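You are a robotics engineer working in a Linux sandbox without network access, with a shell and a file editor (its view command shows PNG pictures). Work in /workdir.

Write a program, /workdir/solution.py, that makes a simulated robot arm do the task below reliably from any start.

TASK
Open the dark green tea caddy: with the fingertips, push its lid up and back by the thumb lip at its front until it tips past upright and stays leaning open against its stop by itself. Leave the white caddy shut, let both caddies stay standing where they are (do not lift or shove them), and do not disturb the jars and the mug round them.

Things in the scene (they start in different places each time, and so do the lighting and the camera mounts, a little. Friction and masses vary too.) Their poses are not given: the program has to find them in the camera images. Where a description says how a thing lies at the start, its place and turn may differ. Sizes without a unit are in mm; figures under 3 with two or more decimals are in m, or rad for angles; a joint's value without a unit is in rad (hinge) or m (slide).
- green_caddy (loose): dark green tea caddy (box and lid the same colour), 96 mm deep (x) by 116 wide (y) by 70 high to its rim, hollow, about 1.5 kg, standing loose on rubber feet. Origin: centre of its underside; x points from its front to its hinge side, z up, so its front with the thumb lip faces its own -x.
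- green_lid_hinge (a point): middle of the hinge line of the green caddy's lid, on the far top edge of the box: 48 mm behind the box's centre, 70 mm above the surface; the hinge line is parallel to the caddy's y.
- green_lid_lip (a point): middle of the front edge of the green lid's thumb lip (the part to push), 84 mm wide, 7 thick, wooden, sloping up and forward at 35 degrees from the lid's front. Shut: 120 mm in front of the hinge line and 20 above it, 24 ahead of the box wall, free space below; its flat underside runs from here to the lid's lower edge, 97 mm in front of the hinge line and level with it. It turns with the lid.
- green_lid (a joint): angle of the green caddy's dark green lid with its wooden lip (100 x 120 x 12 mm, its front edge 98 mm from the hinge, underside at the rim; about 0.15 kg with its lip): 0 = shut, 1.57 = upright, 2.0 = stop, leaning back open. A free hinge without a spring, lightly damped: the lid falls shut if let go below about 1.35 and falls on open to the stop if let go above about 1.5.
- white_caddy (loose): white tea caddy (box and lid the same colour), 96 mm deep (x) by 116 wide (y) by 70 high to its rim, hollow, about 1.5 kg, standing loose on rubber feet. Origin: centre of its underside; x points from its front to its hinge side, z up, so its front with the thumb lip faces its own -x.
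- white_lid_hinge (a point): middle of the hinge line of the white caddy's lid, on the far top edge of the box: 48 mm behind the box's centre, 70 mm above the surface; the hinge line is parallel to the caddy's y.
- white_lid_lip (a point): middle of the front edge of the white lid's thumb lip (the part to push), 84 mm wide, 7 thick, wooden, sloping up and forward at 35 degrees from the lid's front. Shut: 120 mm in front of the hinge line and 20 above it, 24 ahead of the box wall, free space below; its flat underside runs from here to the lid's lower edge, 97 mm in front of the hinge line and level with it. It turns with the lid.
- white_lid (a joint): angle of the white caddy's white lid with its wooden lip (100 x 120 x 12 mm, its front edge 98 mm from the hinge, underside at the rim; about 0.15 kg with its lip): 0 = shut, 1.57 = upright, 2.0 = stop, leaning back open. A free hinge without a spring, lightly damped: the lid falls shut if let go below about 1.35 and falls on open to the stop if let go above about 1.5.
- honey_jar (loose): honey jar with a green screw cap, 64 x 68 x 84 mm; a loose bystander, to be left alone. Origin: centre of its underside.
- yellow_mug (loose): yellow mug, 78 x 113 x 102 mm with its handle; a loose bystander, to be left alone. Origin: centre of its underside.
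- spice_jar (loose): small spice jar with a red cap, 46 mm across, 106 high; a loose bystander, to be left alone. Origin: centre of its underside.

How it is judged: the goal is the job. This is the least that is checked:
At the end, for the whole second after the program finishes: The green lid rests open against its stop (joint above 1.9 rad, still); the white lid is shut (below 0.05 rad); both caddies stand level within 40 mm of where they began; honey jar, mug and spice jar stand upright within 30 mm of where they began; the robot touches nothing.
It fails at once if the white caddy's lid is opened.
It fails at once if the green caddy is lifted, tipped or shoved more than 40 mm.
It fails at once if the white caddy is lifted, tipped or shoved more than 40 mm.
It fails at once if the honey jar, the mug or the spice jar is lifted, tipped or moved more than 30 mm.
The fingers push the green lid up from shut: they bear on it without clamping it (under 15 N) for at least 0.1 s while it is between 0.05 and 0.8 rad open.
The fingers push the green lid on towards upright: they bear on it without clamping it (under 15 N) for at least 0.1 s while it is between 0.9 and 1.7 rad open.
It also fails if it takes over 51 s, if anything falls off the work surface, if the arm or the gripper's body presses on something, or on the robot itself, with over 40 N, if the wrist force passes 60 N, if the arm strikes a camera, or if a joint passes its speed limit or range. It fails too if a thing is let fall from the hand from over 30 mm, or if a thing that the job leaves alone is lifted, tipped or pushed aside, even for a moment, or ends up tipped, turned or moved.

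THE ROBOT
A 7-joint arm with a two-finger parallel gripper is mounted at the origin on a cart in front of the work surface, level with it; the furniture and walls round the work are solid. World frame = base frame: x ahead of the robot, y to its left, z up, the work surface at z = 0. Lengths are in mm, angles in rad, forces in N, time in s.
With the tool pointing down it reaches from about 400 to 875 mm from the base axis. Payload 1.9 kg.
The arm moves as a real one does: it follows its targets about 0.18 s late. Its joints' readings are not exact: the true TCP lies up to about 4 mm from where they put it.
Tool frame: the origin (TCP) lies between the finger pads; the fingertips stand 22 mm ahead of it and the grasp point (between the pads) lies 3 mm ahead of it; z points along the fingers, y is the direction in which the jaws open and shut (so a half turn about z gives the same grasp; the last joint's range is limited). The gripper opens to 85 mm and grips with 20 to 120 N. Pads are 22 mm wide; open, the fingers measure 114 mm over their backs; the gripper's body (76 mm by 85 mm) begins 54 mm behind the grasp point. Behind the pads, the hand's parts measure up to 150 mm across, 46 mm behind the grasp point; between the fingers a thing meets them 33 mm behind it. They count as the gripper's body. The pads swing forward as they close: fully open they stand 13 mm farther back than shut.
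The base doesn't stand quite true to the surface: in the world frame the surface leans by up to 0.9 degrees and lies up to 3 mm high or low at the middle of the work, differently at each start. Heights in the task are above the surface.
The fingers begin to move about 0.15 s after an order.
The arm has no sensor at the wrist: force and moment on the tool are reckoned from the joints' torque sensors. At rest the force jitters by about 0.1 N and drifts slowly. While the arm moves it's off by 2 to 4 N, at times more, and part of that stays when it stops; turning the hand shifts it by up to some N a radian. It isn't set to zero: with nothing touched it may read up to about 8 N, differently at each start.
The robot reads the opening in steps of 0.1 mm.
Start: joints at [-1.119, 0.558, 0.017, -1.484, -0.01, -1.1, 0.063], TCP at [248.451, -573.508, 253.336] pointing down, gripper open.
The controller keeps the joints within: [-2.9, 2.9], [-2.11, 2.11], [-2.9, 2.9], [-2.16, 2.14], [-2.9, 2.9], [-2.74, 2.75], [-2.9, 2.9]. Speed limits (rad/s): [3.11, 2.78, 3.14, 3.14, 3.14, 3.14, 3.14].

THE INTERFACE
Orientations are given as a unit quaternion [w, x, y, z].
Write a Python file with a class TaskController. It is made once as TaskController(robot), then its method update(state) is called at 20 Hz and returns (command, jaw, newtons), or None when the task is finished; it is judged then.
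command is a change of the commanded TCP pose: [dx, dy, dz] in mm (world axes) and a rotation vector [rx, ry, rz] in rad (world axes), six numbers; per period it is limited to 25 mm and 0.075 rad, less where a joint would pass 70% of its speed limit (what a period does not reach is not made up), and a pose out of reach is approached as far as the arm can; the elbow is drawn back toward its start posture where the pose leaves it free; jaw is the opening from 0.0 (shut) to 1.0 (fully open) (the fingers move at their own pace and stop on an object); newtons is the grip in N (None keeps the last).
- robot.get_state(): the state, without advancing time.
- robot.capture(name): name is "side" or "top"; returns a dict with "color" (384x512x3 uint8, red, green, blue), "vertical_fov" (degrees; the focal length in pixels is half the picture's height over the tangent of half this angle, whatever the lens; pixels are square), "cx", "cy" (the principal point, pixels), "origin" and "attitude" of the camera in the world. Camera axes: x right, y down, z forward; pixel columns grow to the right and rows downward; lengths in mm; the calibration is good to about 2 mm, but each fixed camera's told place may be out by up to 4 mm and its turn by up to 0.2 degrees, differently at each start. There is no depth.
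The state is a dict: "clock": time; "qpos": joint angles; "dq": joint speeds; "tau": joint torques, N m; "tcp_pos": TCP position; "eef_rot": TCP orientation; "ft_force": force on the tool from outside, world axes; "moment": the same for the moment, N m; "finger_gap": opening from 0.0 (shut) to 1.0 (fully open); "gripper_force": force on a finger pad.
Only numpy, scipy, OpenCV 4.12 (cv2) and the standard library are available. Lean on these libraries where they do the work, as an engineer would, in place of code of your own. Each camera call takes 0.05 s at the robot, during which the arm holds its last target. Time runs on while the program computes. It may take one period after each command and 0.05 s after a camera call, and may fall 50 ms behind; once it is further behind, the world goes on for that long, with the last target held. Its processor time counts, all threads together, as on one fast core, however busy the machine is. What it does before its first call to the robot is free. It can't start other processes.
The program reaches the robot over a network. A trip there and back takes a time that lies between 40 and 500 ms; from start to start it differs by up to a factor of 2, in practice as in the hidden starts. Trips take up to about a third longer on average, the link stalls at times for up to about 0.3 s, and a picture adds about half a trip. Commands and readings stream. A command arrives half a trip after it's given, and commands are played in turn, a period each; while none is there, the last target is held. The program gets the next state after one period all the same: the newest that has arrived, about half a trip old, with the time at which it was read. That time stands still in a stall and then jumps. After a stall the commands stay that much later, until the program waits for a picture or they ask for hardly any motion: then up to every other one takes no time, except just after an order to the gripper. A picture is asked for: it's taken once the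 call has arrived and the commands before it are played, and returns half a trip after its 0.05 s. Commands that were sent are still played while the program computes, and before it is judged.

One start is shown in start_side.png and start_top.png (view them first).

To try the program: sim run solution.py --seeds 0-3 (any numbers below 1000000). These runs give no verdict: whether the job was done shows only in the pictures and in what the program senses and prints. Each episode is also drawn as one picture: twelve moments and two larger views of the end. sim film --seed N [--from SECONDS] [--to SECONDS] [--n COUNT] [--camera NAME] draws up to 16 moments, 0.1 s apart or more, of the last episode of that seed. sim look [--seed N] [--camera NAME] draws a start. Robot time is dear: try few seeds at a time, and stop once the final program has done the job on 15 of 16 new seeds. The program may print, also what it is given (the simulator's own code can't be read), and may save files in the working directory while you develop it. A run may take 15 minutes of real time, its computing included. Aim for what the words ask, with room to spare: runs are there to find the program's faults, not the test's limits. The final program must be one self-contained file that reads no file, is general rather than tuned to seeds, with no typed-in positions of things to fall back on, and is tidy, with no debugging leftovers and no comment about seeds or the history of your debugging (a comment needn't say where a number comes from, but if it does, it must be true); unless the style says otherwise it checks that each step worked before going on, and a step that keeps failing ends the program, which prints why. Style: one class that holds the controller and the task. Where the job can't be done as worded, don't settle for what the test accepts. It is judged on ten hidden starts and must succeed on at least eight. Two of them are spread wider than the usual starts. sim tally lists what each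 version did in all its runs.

View /workdir/start_side.png

View /workdir/start_top.png

```bash
cd /workdir; ls -la; sim --help; sim run --help; sim look --help; nproc; python -V; python -c "import scipy,numpy;print(scipy.__version__,numpy.__version__)"
```

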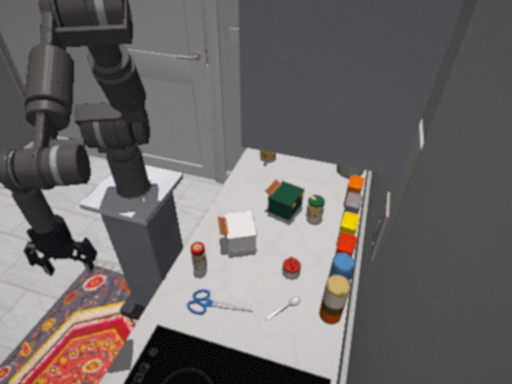

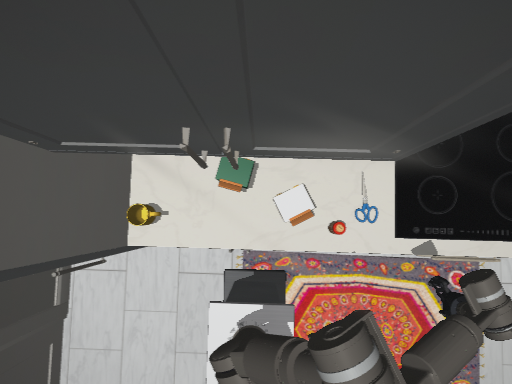

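```text
total 520
drwxr-xr-x  3 agent agent   4096 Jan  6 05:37 .
drwxr-xr-x 23 root  root    4096 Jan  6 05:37 ..
drwxr-xr-x  2 agent agent   4096 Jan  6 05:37 pics
-rw-r--r--  1 agent agent 305770 Jan  1  1970 start_side.png
-rw-r--r--  1 agent agent 209634 Jan  1  1970 start_top.png
usage: sim [-h] {run,look,film,tally} ...

positional arguments:
  {run,look,film,tally}

options:
  -h, --help            show this help message and exit
usage: sim run [-h] [--seeds SEEDS] [--film] program

positional arguments:
  program

options:
  -h, --help     show this help message and exit
  --seeds SEEDS
  --film
usage: sim look [-h] [--seed SEED] [--camera CAMERA]

options:
  -h, --help       show this help message and exit
  --seed SEED
  --camera CAMERA
4
Python 3.13.15
1.16.1 2.3.5
```

```bash
cd /workdir; mkdir -p data; cat > grab.py <<'E'
import pickle, numpy as np, os, time
class TaskController:
    def __init__(s, robot):
        s.r=robot
    def update(s, st):
        d={'st':st}
        for n in ('side','top'):
            d[n]=s.r.capture(n)
            print(n,{k:v for k,v in d[n].items() if k!='color'}, s.r.get_state()['clock'])
        d['side2']=s.r.capture('side'); d['top2']=s.r.capture('top')
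        print(st)
        pickle.dump(d,open('data/g_%d.pkl'%(time.time()*1000),'wb'))
        return None
E
time sim run grab.py --seeds 0-3; ls data pics; sim tally
```

```bash
cd /workdir; time sim look --seed 5; sim look --seed 5 --camera top; sim look --seed 5 --camera foo; ls pics
```

```text
seed 0: ran (1.82 s)
  peaks (forces smoothed over 0.04 s; joint_speed as a share of its limit): {'wrist_N': 0.05, 'joint_speed': 0.0}
  printed:
    side {'vertical_fov': 57.17978477076186, 'cx': 260.8274214251416, 'cy': 202.81431877345403, 'origin': array([ 823.62818562, -967.66902048,  947.78157591]), 'attitude': array([-0.40793599,  0.90368662,  0.11548571, -0.06001468])} 0.1
    top {'vertical_fov': 54.820408733250694, 'cx': 253.18475009718765, 'cy': 191.49242254944994, 'origin': array([ 484.22255017,   -6.417993  , 1395.2273107 ]), 'attitude': array([-0.02774947,  0.70801231, -0.70527946,  0.02300924])} 0.2333
    {'clock': 0.0, 'qpos': array([-1.11879362,  0.55887037,  0.01739517, -1.48482627, -0.01020809,
           -1.09960334,  0.06260228]), 'dq': array([-0.00151058, -0.00044055, -0.00097519, -0.00033502,  0.00066111,
            0.00271294,  0.00037468]), 'tau': array([ -1.64622766, -51.43996721,  -3.64889476,  15.87877828,
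            -1.30944396,   0.14126267,   0.11542875]), 'tcp_pos': array([ 248.38936908, -573.20022456,  252.40920388]), 'eef_rot': array([-4.59350026e-04,  8.35918725e-01, -5.48852645e-01, -6.69083946e-04]), 'ft_force': array([ 1.69283296,  1.21959875, -1.91307573]), 'moment': array([ 0.19257993, -0.19823722,  0.04347742]), 'gripper_force': 0.0, 'finger_gap': 1.0002576112412178}
seed 1: ran (1.86 s)
  peaks (forces smoothed over 0.04 s; joint_speed as a share of its limit): {'wrist_N': 0.09, 'joint_speed': 0.0}
  printed:
    side {'vertical_fov': 57.17978477076186, 'cx': 260.8274214251416, 'cy': 202.81431877345403, 'origin': array([ 853.02167336, -953.72090628,  973.25714325]), 'attitude': array([-0.39228562,  0.9085922 ,  0.12721401, -0.06624807])} 0.1167
    top {'vertical_fov': 54.820408733250694, 'cx': 253.18475009718765, 'cy': 191.49242254944994, 'origin': array([ 503.37361343,   -5.07344753, 1390.31731376]), 'attitude': array([ 0.0093768 , -0.70019475,  0.71372616, -0.01530872])} 0.25
    {'clock': 0.0, 'qpos': array([-1.11881628,  0.55886607,  0.01738343, -1.48482672, -0.01021193,
           -1.099599  ,  0.06259948]), 'dq': array([-0.00124147, -0.00019578,  0.00200523,  0.00079613,  0.00064546,
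            0.00087992,  0.00092339]), 'tau': array([ 1.40755383e+00, -7.76893408e+01, -1.60321618e+00,  1.45173606e+01,
           -3.99418944e-01, -3.05759256e-01,  1.24130482e-02]), 'tcp_pos': array([ 248.36973253, -573.20936035,  252.41263551]), 'eef_rot': array([-4.53140679e-04,  8.35911028e-01, -5.48864375e-01, -6.67979364e-04]), 'ft_force': array([-0.38033209, -2.61291195, -0.53244118]), 'moment': array([-0.02026515,  0.00543126, -0.05128188]), 'gripper_force': 0.0, 'finger_gap': 1.0002576112412178}
seed 2: ran (2.04 s)
  peaks (forces smoothed over 0.04 s; joint_speed as a share of its limit): {'wrist_N': 0.04, 'joint_speed': 0.0}
  printed:
    side {'vertical_fov': 57.17978477076186, 'cx': 260.8274214251416, 'cy': 202.81431877345403, 'origin': array([ 842.88396063, -970.85952231,  961.00865442]), 'attitude': array([-0.41246926,  0.90162584,  0.1168912 , -0.05723988])} 0.1417
    top {'vertical_fov': 54.820408733250694, 'cx': 253.18475009718765, 'cy': 191.49242254944994, 'origin': array([ 466.89191517,  -27.51725425, 1415.23231137]), 'attitude': array([ 0.02991955, -0.69611201,  0.71702567, -0.02017638])} 0.3167
    {'clock': 0.0, 'qpos': array([-1.11878541,  0.55887094,  0.01739609, -1.48482666, -0.01020855,
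           -1.09959877,  0.06260019]), 'dq': array([ 0.00075572,  0.00054313,  0.00090251, -0.00095726,  0.00033011,
            0.00038172,  0.00043737]), 'tau': array([-4.60842277e-01, -5.13650187e+01, -2.69361669e+00,  1.57662920e+01,
           -9.54341086e-01,  1.33501230e-02, -2.91221441e-02]), 'tcp_pos': array([ 248.39500242, -573.19914126,  252.40867454]), 'eef_rot': array([-4.58488193e-04,  8.35921827e-01, -5.48847923e-01, -6.67487963e-04]), 'ft_force': array([-0.14475367,  0.19666716, -2.02769575]), 'moment': array([ 0.03864585, -0.14936116, -0.02052533]), 'gripper_force': 0.0, 'finger_gap': 1.0002576112412178}
seed 3: ran (1.81 s)
  peaks (forces smoothed over 0.04 s; joint_speed as a share of its limit): {'wrist_N': 0.09, 'joint_speed': 0.0}
  printed:
    side {'vertical_fov': 57.17978477076186, 'cx': 260.8274214251416, 'cy': 202.81431877345403, 'origin': array([ 808.66484605, -968.32644542,  964.35069749]), 'attitude': array([-0.40363099,  0.90474322,  0.13045186, -0.03878192])} 0.1
    top {'vertical_fov': 54.820408733250694, 'cx': 253.18475009718765, 'cy': 191.49242254944994, 'origin': array([ 465.12091023,  -19.42168539, 1407.73608746]), 'attitude': array([ 0.0276913 , -0.70213072,  0.71117611, -0.02177584])} 0.2333
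    {'clock': 0.0, 'qpos': array([-1.11877825,  0.55887111,  0.01740338, -1.48482455, -0.01020333,
           -1.09959714,  0.06260088]), 'dq': array([ 3.14584958e-05, -3.66353794e-04, -1.39709657e-04, -9.42950578e-04,
            3.33366761e-04, -1.27521078e-03, -1.29493430e-04]), 'tau': array([-1.61375148e+00, -7.57283305e+01, -3.24430508e+00,  1.42216344e+01,
           -8.51326478e-01,  3.87422282e-02,  1.29914792e-01]), 'tcp_pos': array([ 248.40492083, -573.19682986,  252.40860582]), 'eef_rot': array([-4.61280717e-04,  8.35924644e-01, -5.48843635e-01, -6.63802990e-04]), 'ft_force': array([1.01657055, 0.95650309, 1.97118122]), 'moment': array([-0.02048905, -0.08382185,  0.04246693]), 'gripper_force': 0.0, 'finger_gap': 1.0002576112412178}
4 run
data:
g_1799213845607.pkl
g_1799213845647.pkl
g_1799213845654.pkl
g_1799213845656.pkl

pics:
version 1, grab.py: 4 runs, on seeds 0-3; peak wrist force 0 N, highest fall 0 mm, largest shift of a thing to be left alone 0 mm
The program as it stands hasn't run.

real	0m6.458s
user	0m0.024s
sys	0m0.000s
```

```text
picture: /workdir/pics/look_1.png
picture: /workdir/pics/look_2.png
look_1.png
look_2.png

real	0m2.132s
user	0m0.020s
sys	0m0.004s
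refused: cameras: side, top
```

```bash
cd /workdir; cat > mont.py <<'E'
import pickle,glob,cv2,numpy as np
fs=sorted(glob.glob('data/g_*.pkl'))
rows=[]
for f in fs:
    d=pickle.load(open(f,'rb'))
    a=d['side']['color'][110:370,130:400]; b=d['top']['color'][90:290,110:420]
    a=cv2.resize(a,None,fx=2,fy=2,interpolation=cv2.INTER_CUBIC); b=cv2.resize(b,(806,520),interpolation=cv2.INTER_CUBIC)
    rows.append(np.hstack([a,b]))
    print(np.std(d['side']['color'].astype(float)-d['side2']['color']),np.std(d['top']['color'].astype(float)-d['top2']['color']))
cv2.imwrite('m1.png',np.vstack(rows[:2])[...,::-1]);cv2.imwrite('m2.png',np.vstack(rows[2:4])[...,::-1])
E
python mont.py; python -c "
import cv2;print(cv2.imread('pics/look_1.png').shape)"
```

View /workdir/m1.png

View /workdir/m2.png

```text
3.248896824062872 1.1011536021900736
2.7635094171778514 0.7325950302944821
3.0837352415518215 0.9733731902433226
2.8551924773735844 0.7106324822295692
(384, 512, 3)
```

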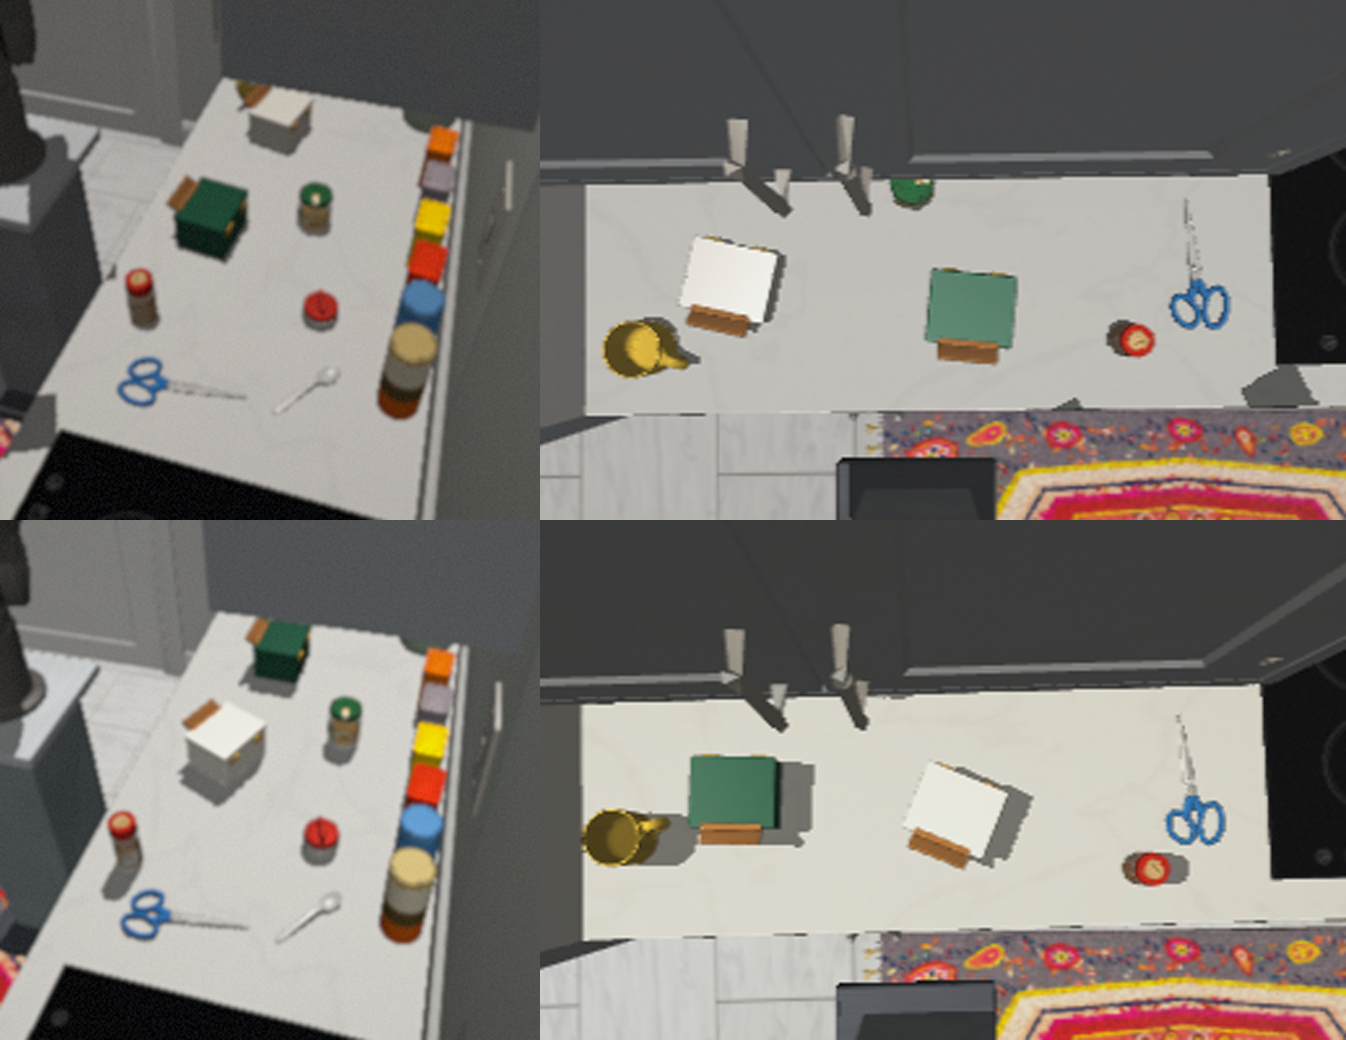

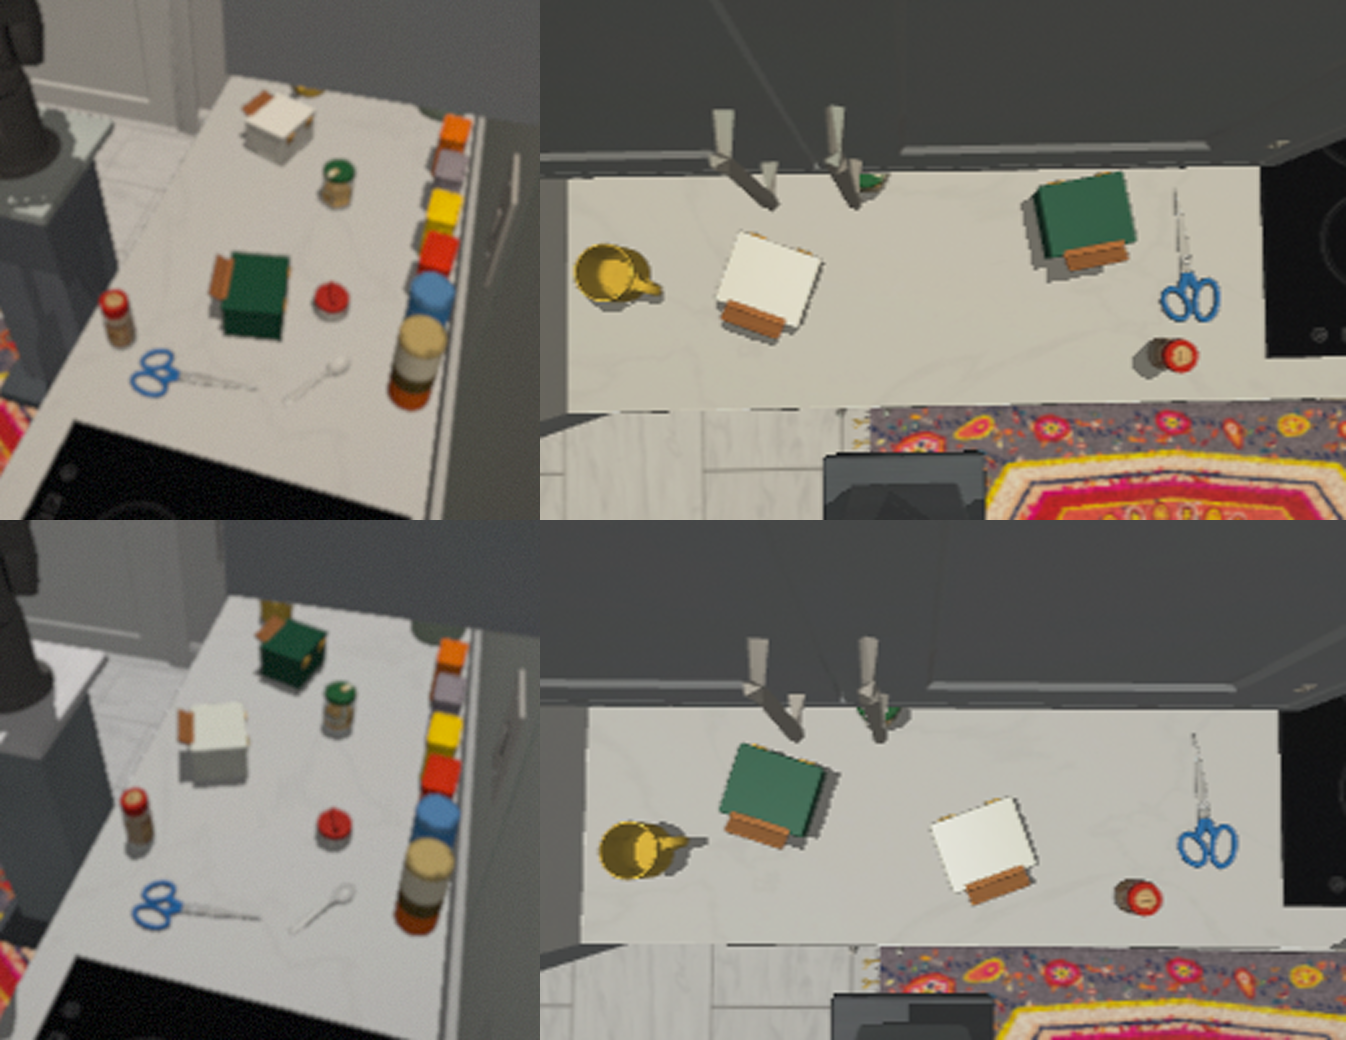

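```bash
cd /workdir; mkdir -p looks; for s in $(seq 10 45); do p=$(sim look --seed $s --camera top | awk '{print $2}'); mv $p looks/top_$s.png; done; python -c "
import cv2,numpy as np
ims=[cv2.imread('looks/top_%d.png'%s)[130:270,100:420] for s in range(10,46)]
for s,i in zip(range(10,46),ims): i[:]=cv2.putText(i.copy(),str(s),(2,12),0,.5,(0,255,255))
cv2.imwrite('m1.png',np.vstack([np.hstack(ims[i*4:i*4+4]) for i in range(9)]))"
```

View /workdir/m1.png

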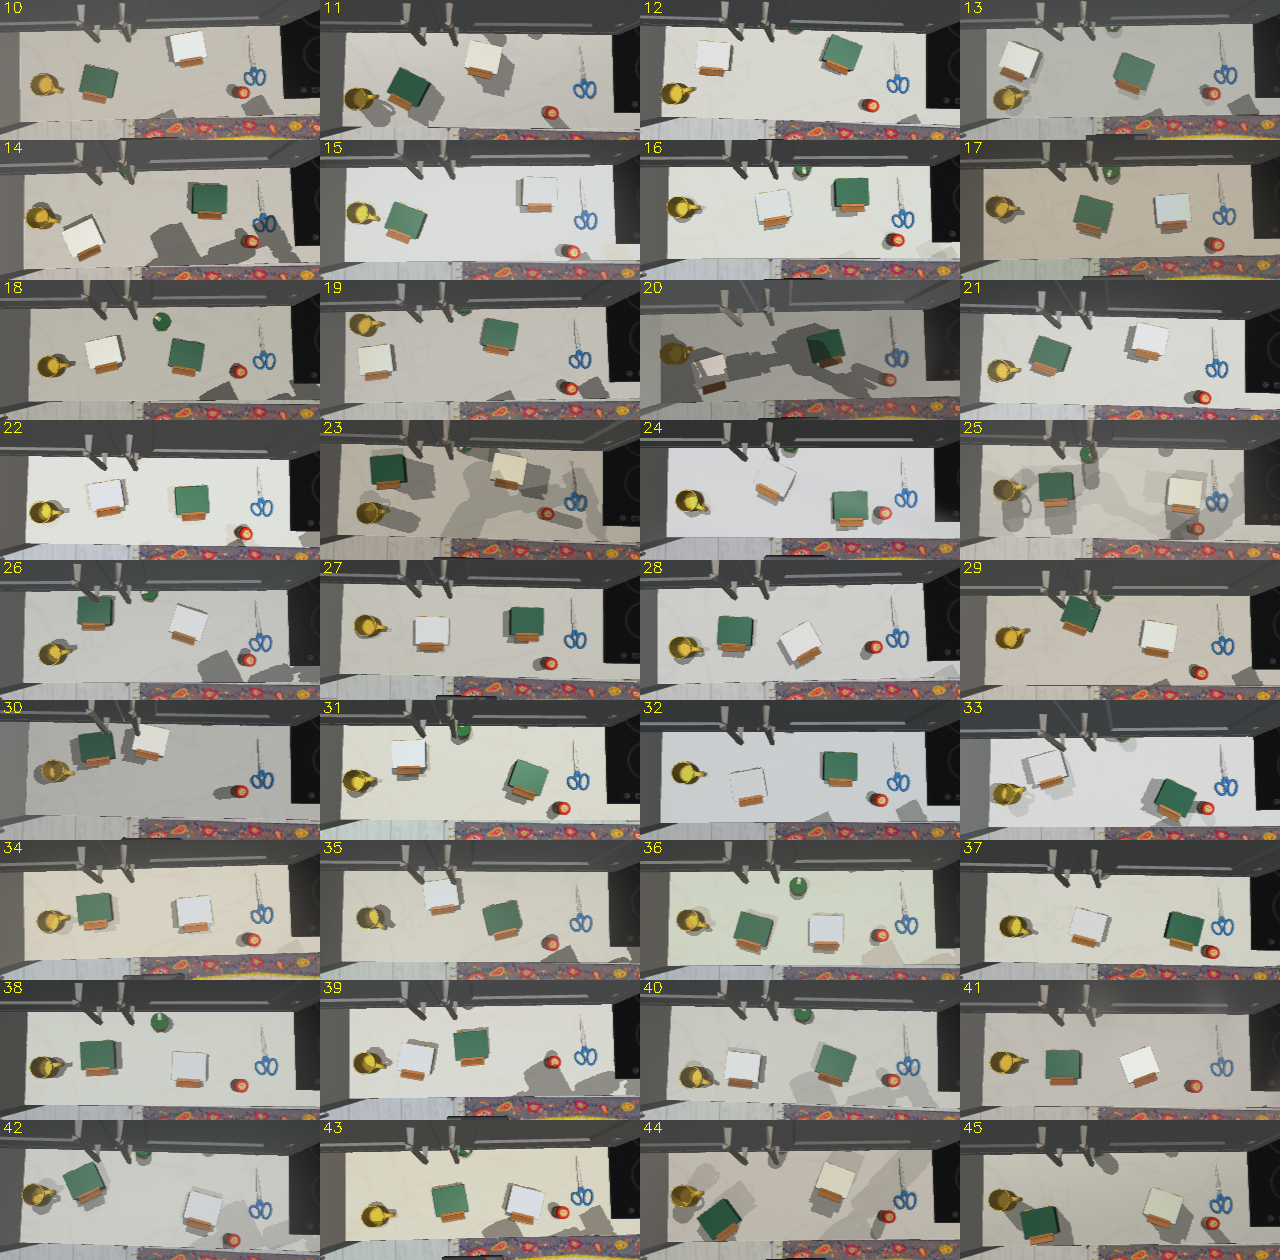

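```bash
cd /workdir; cat > tri.py <<'E'
import pickle,glob,cv2,numpy as np
from scipy.spatial.transform import Rotation as R
fs=sorted(glob.glob('data/g_*.pkl'))
def ray(c,u,v):
    f=192/np.tan(np.radians(c['vertical_fov'])/2)
    d=R.from_quat(c['attitude'],scalar_first=True).apply([(u-c['cx'])/f,(v-c['cy'])/f,1]);return d/np.linalg.norm(d)
pts=[(790,213),(785,728-520),(776,206),(800,739-520)]
A=np.zeros((3,3));b=np.zeros(3)
for f,(u,v) in zip(fs,pts):
    c=pickle.load(open(f,'rb'))['top']; u=(u-540)/2.6+110; v=v/2.6+90
    d=ray(c,u,v);M=np.eye(3)-np.outer(d,d);A+=M;b+=M@c['origin']
    print(c['origin'],c['origin']-d*c['origin'][2]/d[2])
print(np.linalg.solve(A,b))
c=pickle.load(open(fs[0],'rb'))
cv2.imwrite('m1.png',cv2.resize(c['side']['color'],None,fx=2.5,fy=2.5,interpolation=cv2.INTER_CUBIC)[...,::-1])
E
python tri.py
cat > kin.py <<'E'
import pickle, numpy as np, time
from scipy.spatial.transform import Rotation as R
class TaskController:
    def __init__(s, robot):
        s.r=robot; s.log=[]; s.pics=[]; s.g=s.run()
    def update(s, st):
        s.st=st; s.log.append(st)
        return next(s.g,None)
    def go(s,p,r,n):
        p=np.array(p,float); w=(r*s.R.inv()).as_rotvec(); d=p-s.p
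        t=np.linspace(0,1,n+1); a=np.diff(t*t*(3-2*t))
        for k in a: yield np.r_[d*k,w*k],0.0,20
        s.p,s.R=p,r
        for k in range(12): yield np.zeros(6),0.0,20
        print(p,s.st['tcp_pos'].round(1),s.st['qpos'].round(2),s.st['ft_force'].round(1),s.st['clock'])
        s.pics.append((s.st,s.r.capture('side'),s.r.capture('top')))
    def run(s):
        s.p=s.st['tcp_pos'].copy(); s.R=R.from_quat(s.st['eef_rot'],scalar_first=True)
        D=R.from_euler('x',np.pi)
        E=lambda a,b,c:R.from_euler('zxy',[a,b,c],degrees=True)*D
        yield from s.go([500,-300,260],E(0,0,0),50)
        yield from s.go([520,0,230],E(0,0,0),40)
        yield from s.go([520,0,230],E(0,45,0),40)
        yield from s.go([520,0,230],E(0,-45,0),60)
        yield from s.go([600,0,230],E(0,0,-35),50)
        yield from s.go([560,100,230],E(70,20,-25),50)
        pickle.dump((s.log,s.pics),open('data/kin.pkl','wb'))
E
sim run kin.py --seeds 2 --film
```

View /workdir/m1.png

```text
[ 465.12091023  -19.42168539 1407.73608746] [641.3512889  170.93213784   0.        ]
[ 466.89191517  -27.51725425 1415.23231137] [656.35911761 176.81079551   0.        ]
[ 503.37361343   -5.07344753 1390.31731376] [639.33129397 178.29336323   0.        ]
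[ 484.22255017   -6.417993   1395.2273107 ] [649.61639022 167.25591662   0.        ]
[601.44933565 122.34182749 380.48155355]
seed 2: stopped at 8.10 s: the arm or the gripper's body pressed on something with over 40 N (arm wrist1 on wall_unit_left_c6) (8.1 s)
  peaks (forces smoothed over 0.04 s; joint_speed as a share of its limit): {'wrist_N': 0.77, 'joint_speed': 0.18}
  printed:
    [ 500. -300.  260.] [ 500.  -300.8  261.1] [-0.61  0.45  0.18 -1.64 -0.09 -1.06 -0.4 ] [-0.1  0.7 -2.6] 3.05
    [520.   0. 230.] [516.8  -0.9 229.1] [ 0.01  0.39  0.07 -1.83 -0.03 -0.92  0.1 ] [-0.3  1.6 -1.1] 6.0417
seed 2 drawn, picture: /workdir/pics/film_5_2.png
1 run
```

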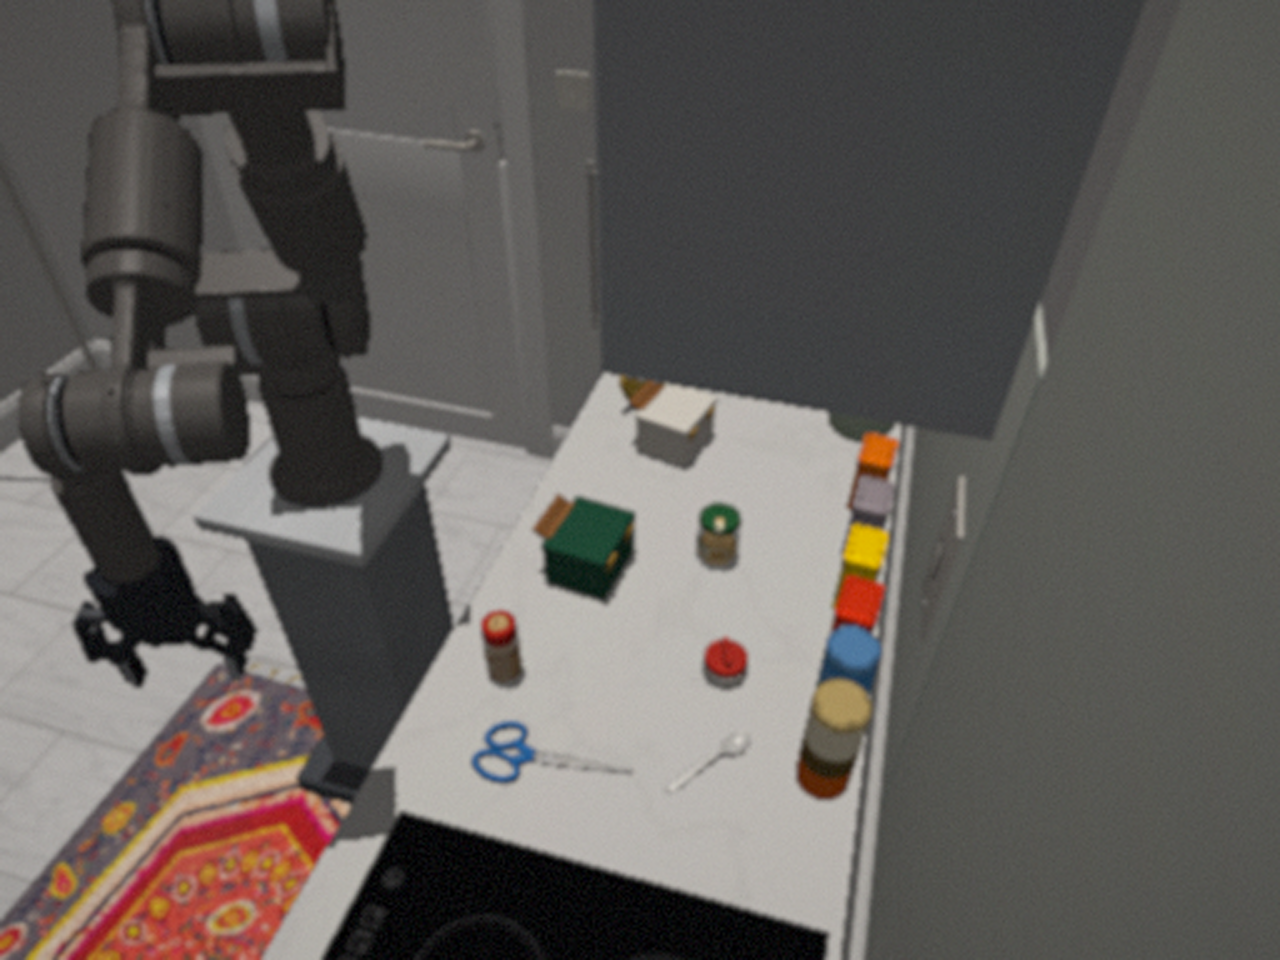

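View /workdir/pics/film_5_2.png

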